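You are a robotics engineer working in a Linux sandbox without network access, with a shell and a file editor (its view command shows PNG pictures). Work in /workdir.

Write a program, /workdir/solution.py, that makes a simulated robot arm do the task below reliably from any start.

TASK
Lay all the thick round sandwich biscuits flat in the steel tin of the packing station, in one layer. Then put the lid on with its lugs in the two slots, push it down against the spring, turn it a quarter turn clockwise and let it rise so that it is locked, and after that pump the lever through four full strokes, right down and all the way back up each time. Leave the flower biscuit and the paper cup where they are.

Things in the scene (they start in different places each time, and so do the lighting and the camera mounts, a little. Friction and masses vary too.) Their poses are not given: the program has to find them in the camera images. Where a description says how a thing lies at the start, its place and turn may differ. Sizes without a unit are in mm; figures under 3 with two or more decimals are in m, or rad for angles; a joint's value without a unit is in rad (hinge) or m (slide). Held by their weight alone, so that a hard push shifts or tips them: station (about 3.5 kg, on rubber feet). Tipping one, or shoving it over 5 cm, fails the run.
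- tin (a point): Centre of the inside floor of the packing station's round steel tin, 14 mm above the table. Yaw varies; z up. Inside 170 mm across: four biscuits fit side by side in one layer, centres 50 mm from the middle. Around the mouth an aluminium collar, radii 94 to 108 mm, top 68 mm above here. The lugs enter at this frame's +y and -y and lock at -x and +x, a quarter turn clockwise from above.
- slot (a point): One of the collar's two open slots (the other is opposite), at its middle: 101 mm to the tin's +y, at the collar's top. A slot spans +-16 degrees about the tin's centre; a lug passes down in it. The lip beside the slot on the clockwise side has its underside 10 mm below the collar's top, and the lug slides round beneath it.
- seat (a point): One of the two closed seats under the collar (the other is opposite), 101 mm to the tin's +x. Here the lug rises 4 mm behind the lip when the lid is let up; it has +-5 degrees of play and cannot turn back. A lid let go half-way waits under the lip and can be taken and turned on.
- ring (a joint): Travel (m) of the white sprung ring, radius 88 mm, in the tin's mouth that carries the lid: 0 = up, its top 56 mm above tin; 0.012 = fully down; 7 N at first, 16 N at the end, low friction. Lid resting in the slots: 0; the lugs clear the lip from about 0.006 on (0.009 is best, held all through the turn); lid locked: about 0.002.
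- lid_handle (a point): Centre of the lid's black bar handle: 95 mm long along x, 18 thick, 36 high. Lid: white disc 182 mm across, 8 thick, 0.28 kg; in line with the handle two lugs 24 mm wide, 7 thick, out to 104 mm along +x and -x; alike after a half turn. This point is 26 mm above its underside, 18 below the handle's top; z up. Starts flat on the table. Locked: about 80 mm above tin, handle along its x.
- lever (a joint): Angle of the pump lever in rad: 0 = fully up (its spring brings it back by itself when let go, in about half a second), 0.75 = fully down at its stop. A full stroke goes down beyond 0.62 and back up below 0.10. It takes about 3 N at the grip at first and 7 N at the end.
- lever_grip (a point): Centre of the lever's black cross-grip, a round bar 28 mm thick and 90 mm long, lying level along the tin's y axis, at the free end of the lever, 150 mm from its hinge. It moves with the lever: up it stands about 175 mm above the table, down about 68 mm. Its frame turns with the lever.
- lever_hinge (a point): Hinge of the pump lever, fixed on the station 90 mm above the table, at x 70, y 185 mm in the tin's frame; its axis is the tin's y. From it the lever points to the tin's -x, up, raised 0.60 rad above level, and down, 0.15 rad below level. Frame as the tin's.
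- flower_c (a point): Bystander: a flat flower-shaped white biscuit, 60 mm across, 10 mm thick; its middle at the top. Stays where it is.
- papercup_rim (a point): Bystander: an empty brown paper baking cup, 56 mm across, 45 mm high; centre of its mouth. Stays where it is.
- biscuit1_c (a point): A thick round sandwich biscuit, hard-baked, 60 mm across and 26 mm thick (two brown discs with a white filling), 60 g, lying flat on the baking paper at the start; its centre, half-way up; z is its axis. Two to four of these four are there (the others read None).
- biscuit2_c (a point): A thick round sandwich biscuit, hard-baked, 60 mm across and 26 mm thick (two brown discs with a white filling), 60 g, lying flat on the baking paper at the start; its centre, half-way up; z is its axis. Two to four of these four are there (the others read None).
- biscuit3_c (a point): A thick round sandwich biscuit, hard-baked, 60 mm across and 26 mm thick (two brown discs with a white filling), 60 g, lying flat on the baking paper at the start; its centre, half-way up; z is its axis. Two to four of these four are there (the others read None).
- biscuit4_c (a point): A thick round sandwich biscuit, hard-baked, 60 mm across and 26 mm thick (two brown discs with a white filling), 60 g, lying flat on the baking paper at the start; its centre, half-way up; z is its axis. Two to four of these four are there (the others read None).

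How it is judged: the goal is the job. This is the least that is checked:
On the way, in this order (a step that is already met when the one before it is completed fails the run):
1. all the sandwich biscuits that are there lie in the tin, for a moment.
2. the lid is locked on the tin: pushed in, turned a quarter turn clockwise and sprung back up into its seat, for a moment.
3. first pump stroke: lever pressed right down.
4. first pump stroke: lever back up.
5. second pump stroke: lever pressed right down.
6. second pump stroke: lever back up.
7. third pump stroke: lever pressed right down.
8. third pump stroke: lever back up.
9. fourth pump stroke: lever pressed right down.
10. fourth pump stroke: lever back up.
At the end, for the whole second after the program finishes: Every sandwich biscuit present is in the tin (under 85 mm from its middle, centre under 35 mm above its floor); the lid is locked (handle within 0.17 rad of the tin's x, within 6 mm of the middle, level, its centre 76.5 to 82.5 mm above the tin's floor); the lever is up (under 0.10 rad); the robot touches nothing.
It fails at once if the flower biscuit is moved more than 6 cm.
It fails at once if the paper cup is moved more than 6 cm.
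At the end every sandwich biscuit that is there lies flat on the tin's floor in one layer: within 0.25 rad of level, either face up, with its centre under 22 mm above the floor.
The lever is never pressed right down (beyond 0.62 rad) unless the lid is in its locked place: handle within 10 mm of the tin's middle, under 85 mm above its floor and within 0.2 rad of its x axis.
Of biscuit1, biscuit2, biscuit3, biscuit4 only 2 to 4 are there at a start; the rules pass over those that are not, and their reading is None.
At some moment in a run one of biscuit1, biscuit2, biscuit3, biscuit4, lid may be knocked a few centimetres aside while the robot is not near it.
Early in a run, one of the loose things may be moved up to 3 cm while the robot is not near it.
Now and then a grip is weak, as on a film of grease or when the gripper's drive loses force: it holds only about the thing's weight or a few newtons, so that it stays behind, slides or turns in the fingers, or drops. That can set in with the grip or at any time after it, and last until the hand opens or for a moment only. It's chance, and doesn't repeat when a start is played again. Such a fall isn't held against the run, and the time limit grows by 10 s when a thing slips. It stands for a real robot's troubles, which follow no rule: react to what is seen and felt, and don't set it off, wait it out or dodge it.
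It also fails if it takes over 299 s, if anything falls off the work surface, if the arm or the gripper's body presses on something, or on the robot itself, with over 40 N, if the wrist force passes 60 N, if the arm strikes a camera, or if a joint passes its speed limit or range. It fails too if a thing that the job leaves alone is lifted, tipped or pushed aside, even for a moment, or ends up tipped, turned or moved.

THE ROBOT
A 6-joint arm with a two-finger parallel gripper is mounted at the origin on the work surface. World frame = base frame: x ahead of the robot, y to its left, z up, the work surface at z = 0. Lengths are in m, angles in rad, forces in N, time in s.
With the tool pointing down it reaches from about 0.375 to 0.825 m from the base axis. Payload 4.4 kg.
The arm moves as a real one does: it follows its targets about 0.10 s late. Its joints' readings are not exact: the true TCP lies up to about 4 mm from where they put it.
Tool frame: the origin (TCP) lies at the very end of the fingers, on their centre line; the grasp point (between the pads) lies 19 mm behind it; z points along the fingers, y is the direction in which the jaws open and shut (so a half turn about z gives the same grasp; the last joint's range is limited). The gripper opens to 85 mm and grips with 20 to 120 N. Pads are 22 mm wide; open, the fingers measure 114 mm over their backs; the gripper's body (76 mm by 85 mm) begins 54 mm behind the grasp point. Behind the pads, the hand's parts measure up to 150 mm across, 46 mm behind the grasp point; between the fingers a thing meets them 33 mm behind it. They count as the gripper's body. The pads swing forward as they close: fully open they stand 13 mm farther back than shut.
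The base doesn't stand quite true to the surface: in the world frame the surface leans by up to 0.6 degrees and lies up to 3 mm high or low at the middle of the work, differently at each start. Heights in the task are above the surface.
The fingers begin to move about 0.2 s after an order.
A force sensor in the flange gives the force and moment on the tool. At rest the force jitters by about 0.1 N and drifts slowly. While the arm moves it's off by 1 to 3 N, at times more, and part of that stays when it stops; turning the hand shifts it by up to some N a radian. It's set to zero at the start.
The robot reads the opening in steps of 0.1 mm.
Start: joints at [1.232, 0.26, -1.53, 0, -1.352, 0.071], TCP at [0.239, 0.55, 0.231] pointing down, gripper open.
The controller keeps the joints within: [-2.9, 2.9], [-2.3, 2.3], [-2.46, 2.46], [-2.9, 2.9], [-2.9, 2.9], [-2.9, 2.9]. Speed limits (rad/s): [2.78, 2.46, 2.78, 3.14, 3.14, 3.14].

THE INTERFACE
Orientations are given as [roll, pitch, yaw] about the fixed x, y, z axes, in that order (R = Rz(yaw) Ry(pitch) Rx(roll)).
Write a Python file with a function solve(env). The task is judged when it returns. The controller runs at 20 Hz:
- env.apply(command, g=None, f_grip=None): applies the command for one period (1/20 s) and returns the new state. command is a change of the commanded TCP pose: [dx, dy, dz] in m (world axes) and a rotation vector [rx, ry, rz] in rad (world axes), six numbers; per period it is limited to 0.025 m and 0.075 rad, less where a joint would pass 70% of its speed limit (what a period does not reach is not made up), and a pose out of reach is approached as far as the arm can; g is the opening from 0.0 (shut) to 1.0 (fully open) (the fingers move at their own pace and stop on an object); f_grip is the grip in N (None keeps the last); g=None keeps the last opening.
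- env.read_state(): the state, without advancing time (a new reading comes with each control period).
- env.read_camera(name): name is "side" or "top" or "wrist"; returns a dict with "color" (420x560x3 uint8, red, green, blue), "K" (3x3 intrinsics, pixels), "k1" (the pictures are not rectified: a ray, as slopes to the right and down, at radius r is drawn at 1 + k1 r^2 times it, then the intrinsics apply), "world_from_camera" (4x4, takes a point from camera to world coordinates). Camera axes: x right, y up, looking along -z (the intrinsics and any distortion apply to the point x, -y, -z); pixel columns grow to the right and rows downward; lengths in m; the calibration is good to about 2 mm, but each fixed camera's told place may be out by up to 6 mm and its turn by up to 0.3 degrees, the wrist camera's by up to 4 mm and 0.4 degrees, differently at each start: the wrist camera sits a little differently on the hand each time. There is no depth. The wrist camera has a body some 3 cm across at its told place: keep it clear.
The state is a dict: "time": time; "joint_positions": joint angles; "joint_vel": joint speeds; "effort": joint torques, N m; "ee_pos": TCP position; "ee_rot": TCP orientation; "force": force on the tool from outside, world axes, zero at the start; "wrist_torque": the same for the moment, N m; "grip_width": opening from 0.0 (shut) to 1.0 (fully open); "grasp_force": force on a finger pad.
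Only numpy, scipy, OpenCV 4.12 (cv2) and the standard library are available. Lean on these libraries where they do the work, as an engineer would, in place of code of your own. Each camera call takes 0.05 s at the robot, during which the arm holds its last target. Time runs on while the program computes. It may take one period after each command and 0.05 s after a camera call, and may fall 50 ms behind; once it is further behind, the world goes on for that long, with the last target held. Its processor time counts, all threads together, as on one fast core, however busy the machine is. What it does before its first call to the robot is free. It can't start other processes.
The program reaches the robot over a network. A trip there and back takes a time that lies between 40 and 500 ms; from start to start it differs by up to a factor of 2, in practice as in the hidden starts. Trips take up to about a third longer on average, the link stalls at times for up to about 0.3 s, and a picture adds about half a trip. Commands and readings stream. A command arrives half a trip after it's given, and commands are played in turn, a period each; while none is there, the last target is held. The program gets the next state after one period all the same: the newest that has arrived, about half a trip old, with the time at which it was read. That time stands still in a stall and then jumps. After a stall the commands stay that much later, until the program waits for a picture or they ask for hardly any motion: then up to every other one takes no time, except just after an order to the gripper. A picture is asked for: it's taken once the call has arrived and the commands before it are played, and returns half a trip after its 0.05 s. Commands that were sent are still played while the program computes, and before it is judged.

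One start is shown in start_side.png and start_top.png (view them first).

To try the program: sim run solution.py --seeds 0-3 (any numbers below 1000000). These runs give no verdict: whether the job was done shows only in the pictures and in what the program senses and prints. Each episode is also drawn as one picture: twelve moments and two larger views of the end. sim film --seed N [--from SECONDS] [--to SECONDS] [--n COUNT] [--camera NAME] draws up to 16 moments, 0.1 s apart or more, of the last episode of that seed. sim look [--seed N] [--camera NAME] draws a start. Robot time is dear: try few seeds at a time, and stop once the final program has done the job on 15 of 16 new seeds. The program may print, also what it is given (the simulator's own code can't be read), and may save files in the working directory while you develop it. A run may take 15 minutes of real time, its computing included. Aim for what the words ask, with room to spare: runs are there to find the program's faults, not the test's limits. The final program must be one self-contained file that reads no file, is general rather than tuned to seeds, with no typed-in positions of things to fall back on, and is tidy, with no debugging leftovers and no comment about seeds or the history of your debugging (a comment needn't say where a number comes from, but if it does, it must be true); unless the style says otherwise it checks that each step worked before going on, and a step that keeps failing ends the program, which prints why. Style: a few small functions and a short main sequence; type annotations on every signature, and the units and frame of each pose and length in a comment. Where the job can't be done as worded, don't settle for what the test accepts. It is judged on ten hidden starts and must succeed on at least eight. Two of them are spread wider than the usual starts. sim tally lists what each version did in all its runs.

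View /workdir/start_side.png

View /workdir/start_top.png

```bash
cd /workdir; ls -la; sim --help; sim run --help; sim look --help; sim film --help; nproc; python3 -c "import cv2,scipy,numpy;print(cv2.__version__,scipy.__version__,numpy.__version__)"
```

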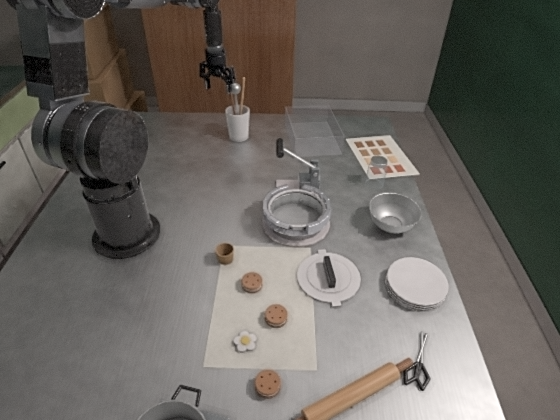

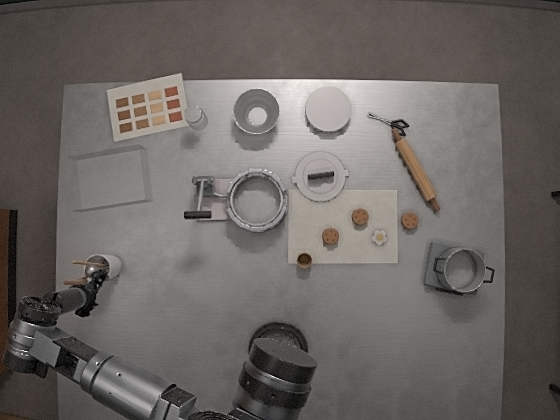

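```text
total 636
drwxr-xr-x  3 agent agent   4096 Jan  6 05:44 .
drwxr-xr-x 23 root  root    4096 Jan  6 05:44 ..
drwxr-xr-x  2 agent agent   4096 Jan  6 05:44 pics
-rw-r--r--  1 agent agent 322780 Jan  1  1970 start_side.png
-rw-r--r--  1 agent agent 313341 Jan  1  1970 start_top.png
usage: sim [-h] {run,look,film,tally} ...

positional arguments:
  {run,look,film,tally}

options:
  -h, --help            show this help message and exit
usage: sim run [-h] [--seeds SEEDS] [--film] program

positional arguments:
  program

options:
  -h, --help     show this help message and exit
  --seeds SEEDS
  --film
usage: sim look [-h] [--seed SEED] [--camera CAMERA]

options:
  -h, --help       show this help message and exit
  --seed SEED
  --camera CAMERA
usage: sim film [-h] [--seed SEED] [--from START] [--to STOP] [--n N]
                [--camera CAMERA]

options:
  -h, --help       show this help message and exit
  --seed SEED
  --from START
  --to STOP
  --n N
  --camera CAMERA
4
4.12.0 1.16.1 2.3.5
```

```bash
cd /workdir; for s in 0 1 2 3 4 5; do sim look --seed $s --camera top; done; sim look --seed 0 --camera wrist; sim look --seed 0; ls pics; sim tally
```

```text
picture: /workdir/pics/look_1.png
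picture: /workdir/pics/look_2.png
picture: /workdir/pics/look_3.png
picture: /workdir/pics/look_4.png
picture: /workdir/pics/look_5.png
picture: /workdir/pics/look_6.png
picture: /workdir/pics/look_7.png
picture: /workdir/pics/look_8.png
look_1.png
look_2.png
look_3.png
look_4.png
look_5.png
look_6.png
look_7.png
look_8.png
no runs yet
```

```bash
cd /workdir; python3 -c "
import cv2,numpy as np
I=[cv2.imread(f'pics/look_{i}.png') for i in range(1,9)]
print([i.shape for i in I])
cv2.imwrite('m.png',np.vstack([np.hstack(I[0:3]),np.hstack(I[3:6])]))
"
```

View /workdir/m.png

View /workdir/pics/look_7.png

```text
[(420, 560, 3), (420, 560, 3), (420, 560, 3), (420, 560, 3), (420, 560, 3), (420, 560, 3), (420, 560, 3), (420, 560, 3)]
```

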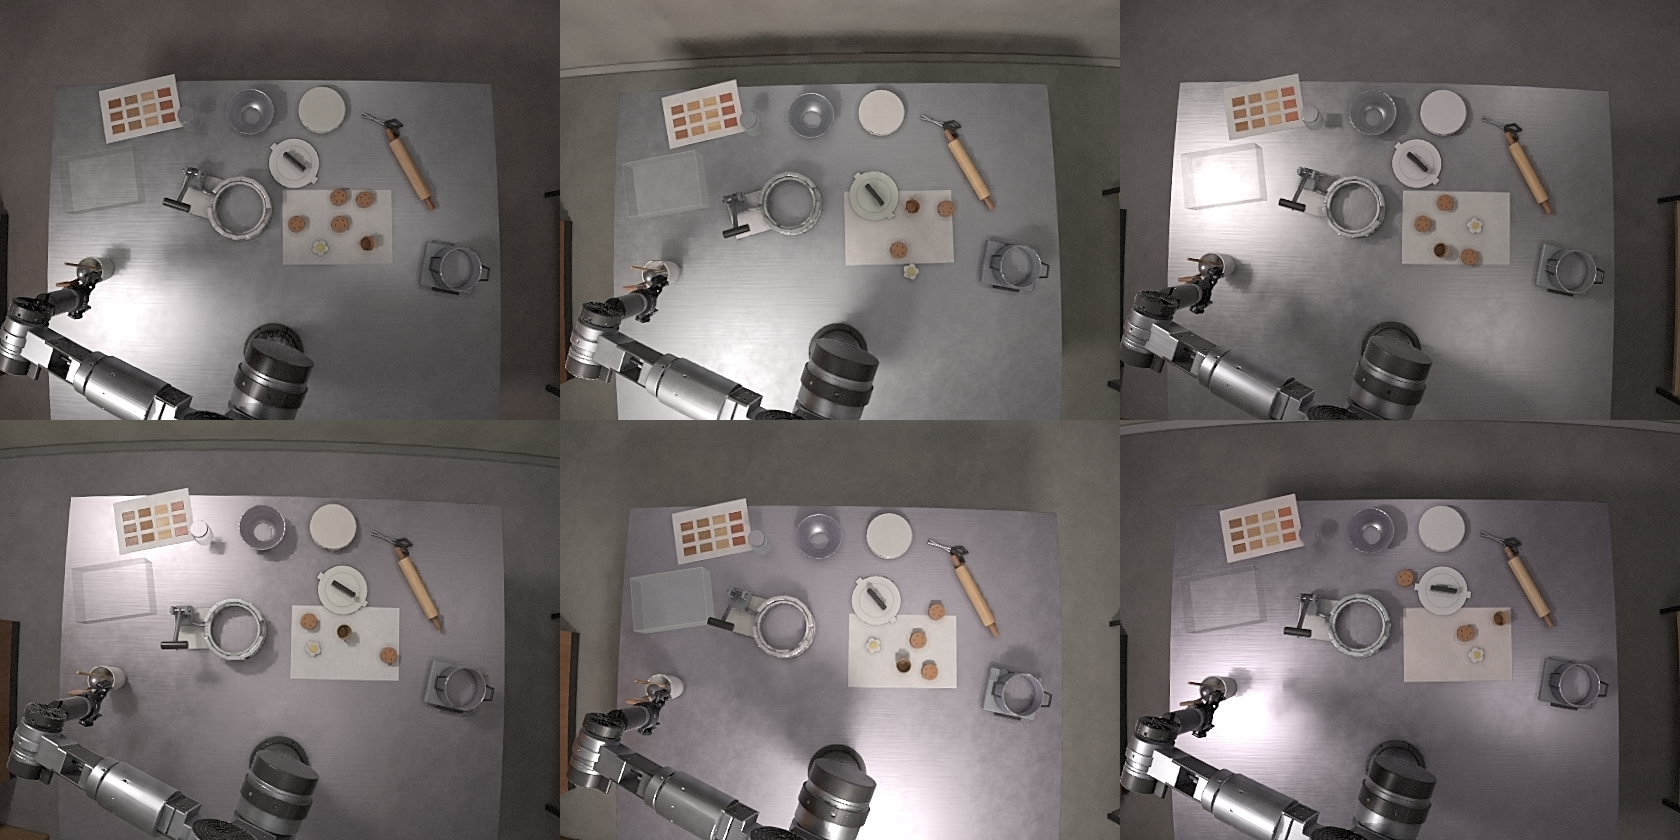

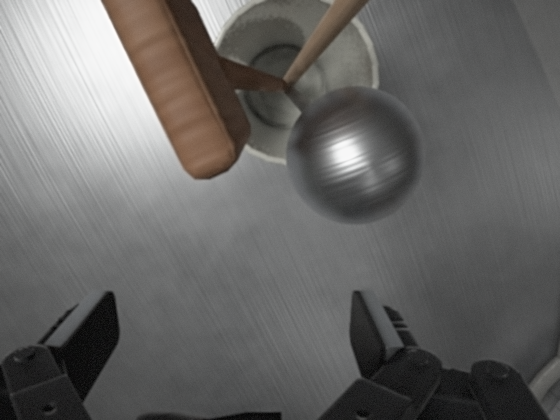

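```bash
cd /workdir; mkdir -p data; cat > explore.py <<'E'
import numpy as np, cv2, pickle, time
from scipy.spatial.transform import Rotation as Rot
def solve(env):
    s=env.read_state(); print(s)
    out=[]
    def snap(n):
        c=env.read_camera(n); c['name']=n; c['state']=env.read_state(); out.append(c); return c
    for n in ['top','side','wrist']:
        c=snap(n); print(n,c['K'],c['k1'],c['world_from_camera'],c['state']['time'])
    p=np.array(s['ee_pos']); R=Rot.from_euler('xyz',s['ee_rot'])
    T=c['world_from_camera']; print('cam in tool',R.inv().apply(T[:3,3]-p), R.inv().as_matrix()@T[:3,:3])
    R0=R
    def move(q,Rq):
        nonlocal p,R
        d=np.array(q)-p; r=(Rq*R.inv()).as_rotvec()
        n=int(max(np.linalg.norm(d)/0.012,np.linalg.norm(r)/0.04,4)*1.5)
        u=np.linspace(0,1,n+1); u=u*u*(3-2*u)
        for k in np.diff(u): s=env.apply(np.r_[d*k,r*k])
        p=np.array(q);R=Rq
        for i in range(15): s=env.apply(np.zeros(6))
        print(round(s['time'],2),np.round(s['ee_pos']-p,4),np.round(s['ee_rot'],3),np.round(s['joint_positions'],2),np.round(s['force'],2))
    D=lambda y:Rot.from_euler('xyz',[np.pi,0,y])
    y0=s['ee_rot'][2]
    move(p+[0,0,0.1],R)
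    move([0.45,0.3,0.33],D(y0)); snap('wrist')
    for y in [np.pi/2,]:
      pass
    move([0.5,0.1,0.3],D(y0)); snap('wrist')
    move([0.5,-0.2,0.3],D(y0-0.7)); snap('wrist');snap('top');snap('side')
    pickle.dump(out,open('data/e0.pkl','wb'))
E
sim run explore.py --seeds 0
```

```text
seed 0: ran (12.05 s)
  peaks (forces smoothed over 0.04 s; joint_speed as a share of its limit): {'wrist_N': 1.53, 'joint_speed': 0.18}
  printed:
    {'time': 0.0, 'joint_positions': array([ 1.23219827e+00,  2.60507638e-01, -1.53044441e+00,  7.77666551e-05,
           -1.35169988e+00,  7.12953204e-02]), 'joint_vel': array([ 1.85073187e-03, -1.14126514e-03, -3.61537458e-03, -1.54797726e-03,
           -3.17880284e-03, -3.84368958e-05]), 'effort': array([-1.31883785e-02, -7.28375121e+01,  3.59796003e+01, -1.32668891e+00,
           -4.22146144e-03,  6.98147612e-03]), 'ee_pos': array([0.23893635, 0.5500204 , 0.23072255]), 'ee_rot': array([-3.14159231e+00,  1.06199170e-03,  1.16098601e+00]), 'force': array([0., 0., 0.]), 'wrist_torque': array([-3.20908995e-05, -4.51529208e-04,  2.73134714e-04]), 'grasp_force': 0.0, 'grip_width': 1.000327868852459}
    top [[427.6687586    0.         281.65459104]
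     [  0.         427.6687586  211.15748944]
     [  0.           0.           1.        ]] -0.1304374068475108 [[-0.00735458  0.99745219 -0.07095798  0.40256904]
     [-0.99996428 -0.00763155 -0.003633   -0.03650516]
     [-0.00416526  0.07092872  0.99747269  1.54847471]
     [ 0.          0.          0.          1.        ]] 0.1833
    side [[392.24827542   0.         277.81052142]
     [  0.         392.24827542 208.28281128]
     [  0.           0.           1.        ]] -0.08231382467212904 [[ 9.99959284e-01 -4.61780273e-04 -9.01205953e-03  4.94282159e-01]
     [-6.52661407e-03  6.52660980e-01 -7.57621970e-01 -8.91558813e-01]
     [ 6.23167448e-03  7.57649941e-01  6.52631392e-01  8.72731140e-01]
     [ 0.00000000e+00  0.00000000e+00  0.00000000e+00  1.00000000e+00]] 0.425
    wrist [[399.61534079   0.         269.75052052]
     [  0.         399.61534079 217.0230434 ]
     [  0.           0.           1.        ]] -0.11271666341226635 [[ 9.17120003e-01  3.82214426e-01  1.13150486e-01  2.81537417e-01]
     [-3.98611211e-01  8.79361111e-01  2.60447960e-01  6.10757403e-01]
     [ 4.68301048e-05 -2.83965086e-01  9.58834620e-01  3.72799691e-01]
     [ 0.00000000e+00  0.00000000e+00  0.00000000e+00  1.00000000e+00]] 0.6583
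    cam in tool [ 0.07253061  0.01487373 -0.14215425] [[-1.91783843e-04  9.59135628e-01  2.82946656e-01]
     [ 9.99999981e-01  1.97237292e-04  9.21207320e-06]
     [-4.69720044e-05  2.82946652e-01 -9.59135647e-01]]
    2.01 [0.0005 0.0014 0.0035] [-3.141 -0.005  1.161] [ 1.23  0.22 -1.37  0.   -1.54  0.07] [ 0.31  0.27 -0.25]
    4.77 [ 0.0001 -0.0003 -0.0005] [-3.141e+00  1.000e-03  1.161e+00] [ 0.67  0.07 -1.55  0.   -1.52 -0.49] [-0.59  0.03 -0.43]
    7.08 [ 0.0004 -0.0003  0.0006] [-3.141e+00 -1.000e-03  1.159e+00] [ 0.28 -0.01 -1.69  0.   -1.46 -0.88] [-0.25  0.49  0.41]
    9.93 [ 0.0004  0.0002 -0.0006] [-3.141e+00 -1.000e-03  4.610e-01] [-0.3   0.07 -1.61  0.   -1.46 -0.76] [ 5.23 -2.53 -0.36]
seed 0 drawn, picture: /workdir/pics/film_1_0.png
1 run
```

```bash
cd /workdir; python3 -c "
import cv2,numpy as np,pickle
o=pickle.load(open('data/e0.pkl','rb'))
I=[c['color'][...,::-1] for c in o[2:]]
cv2.imwrite('m.png',np.vstack([np.hstack(I[0:3]),np.hstack(I[3:6])]))
"
```

View /workdir/m.png

View /workdir/pics/film_1_0.png

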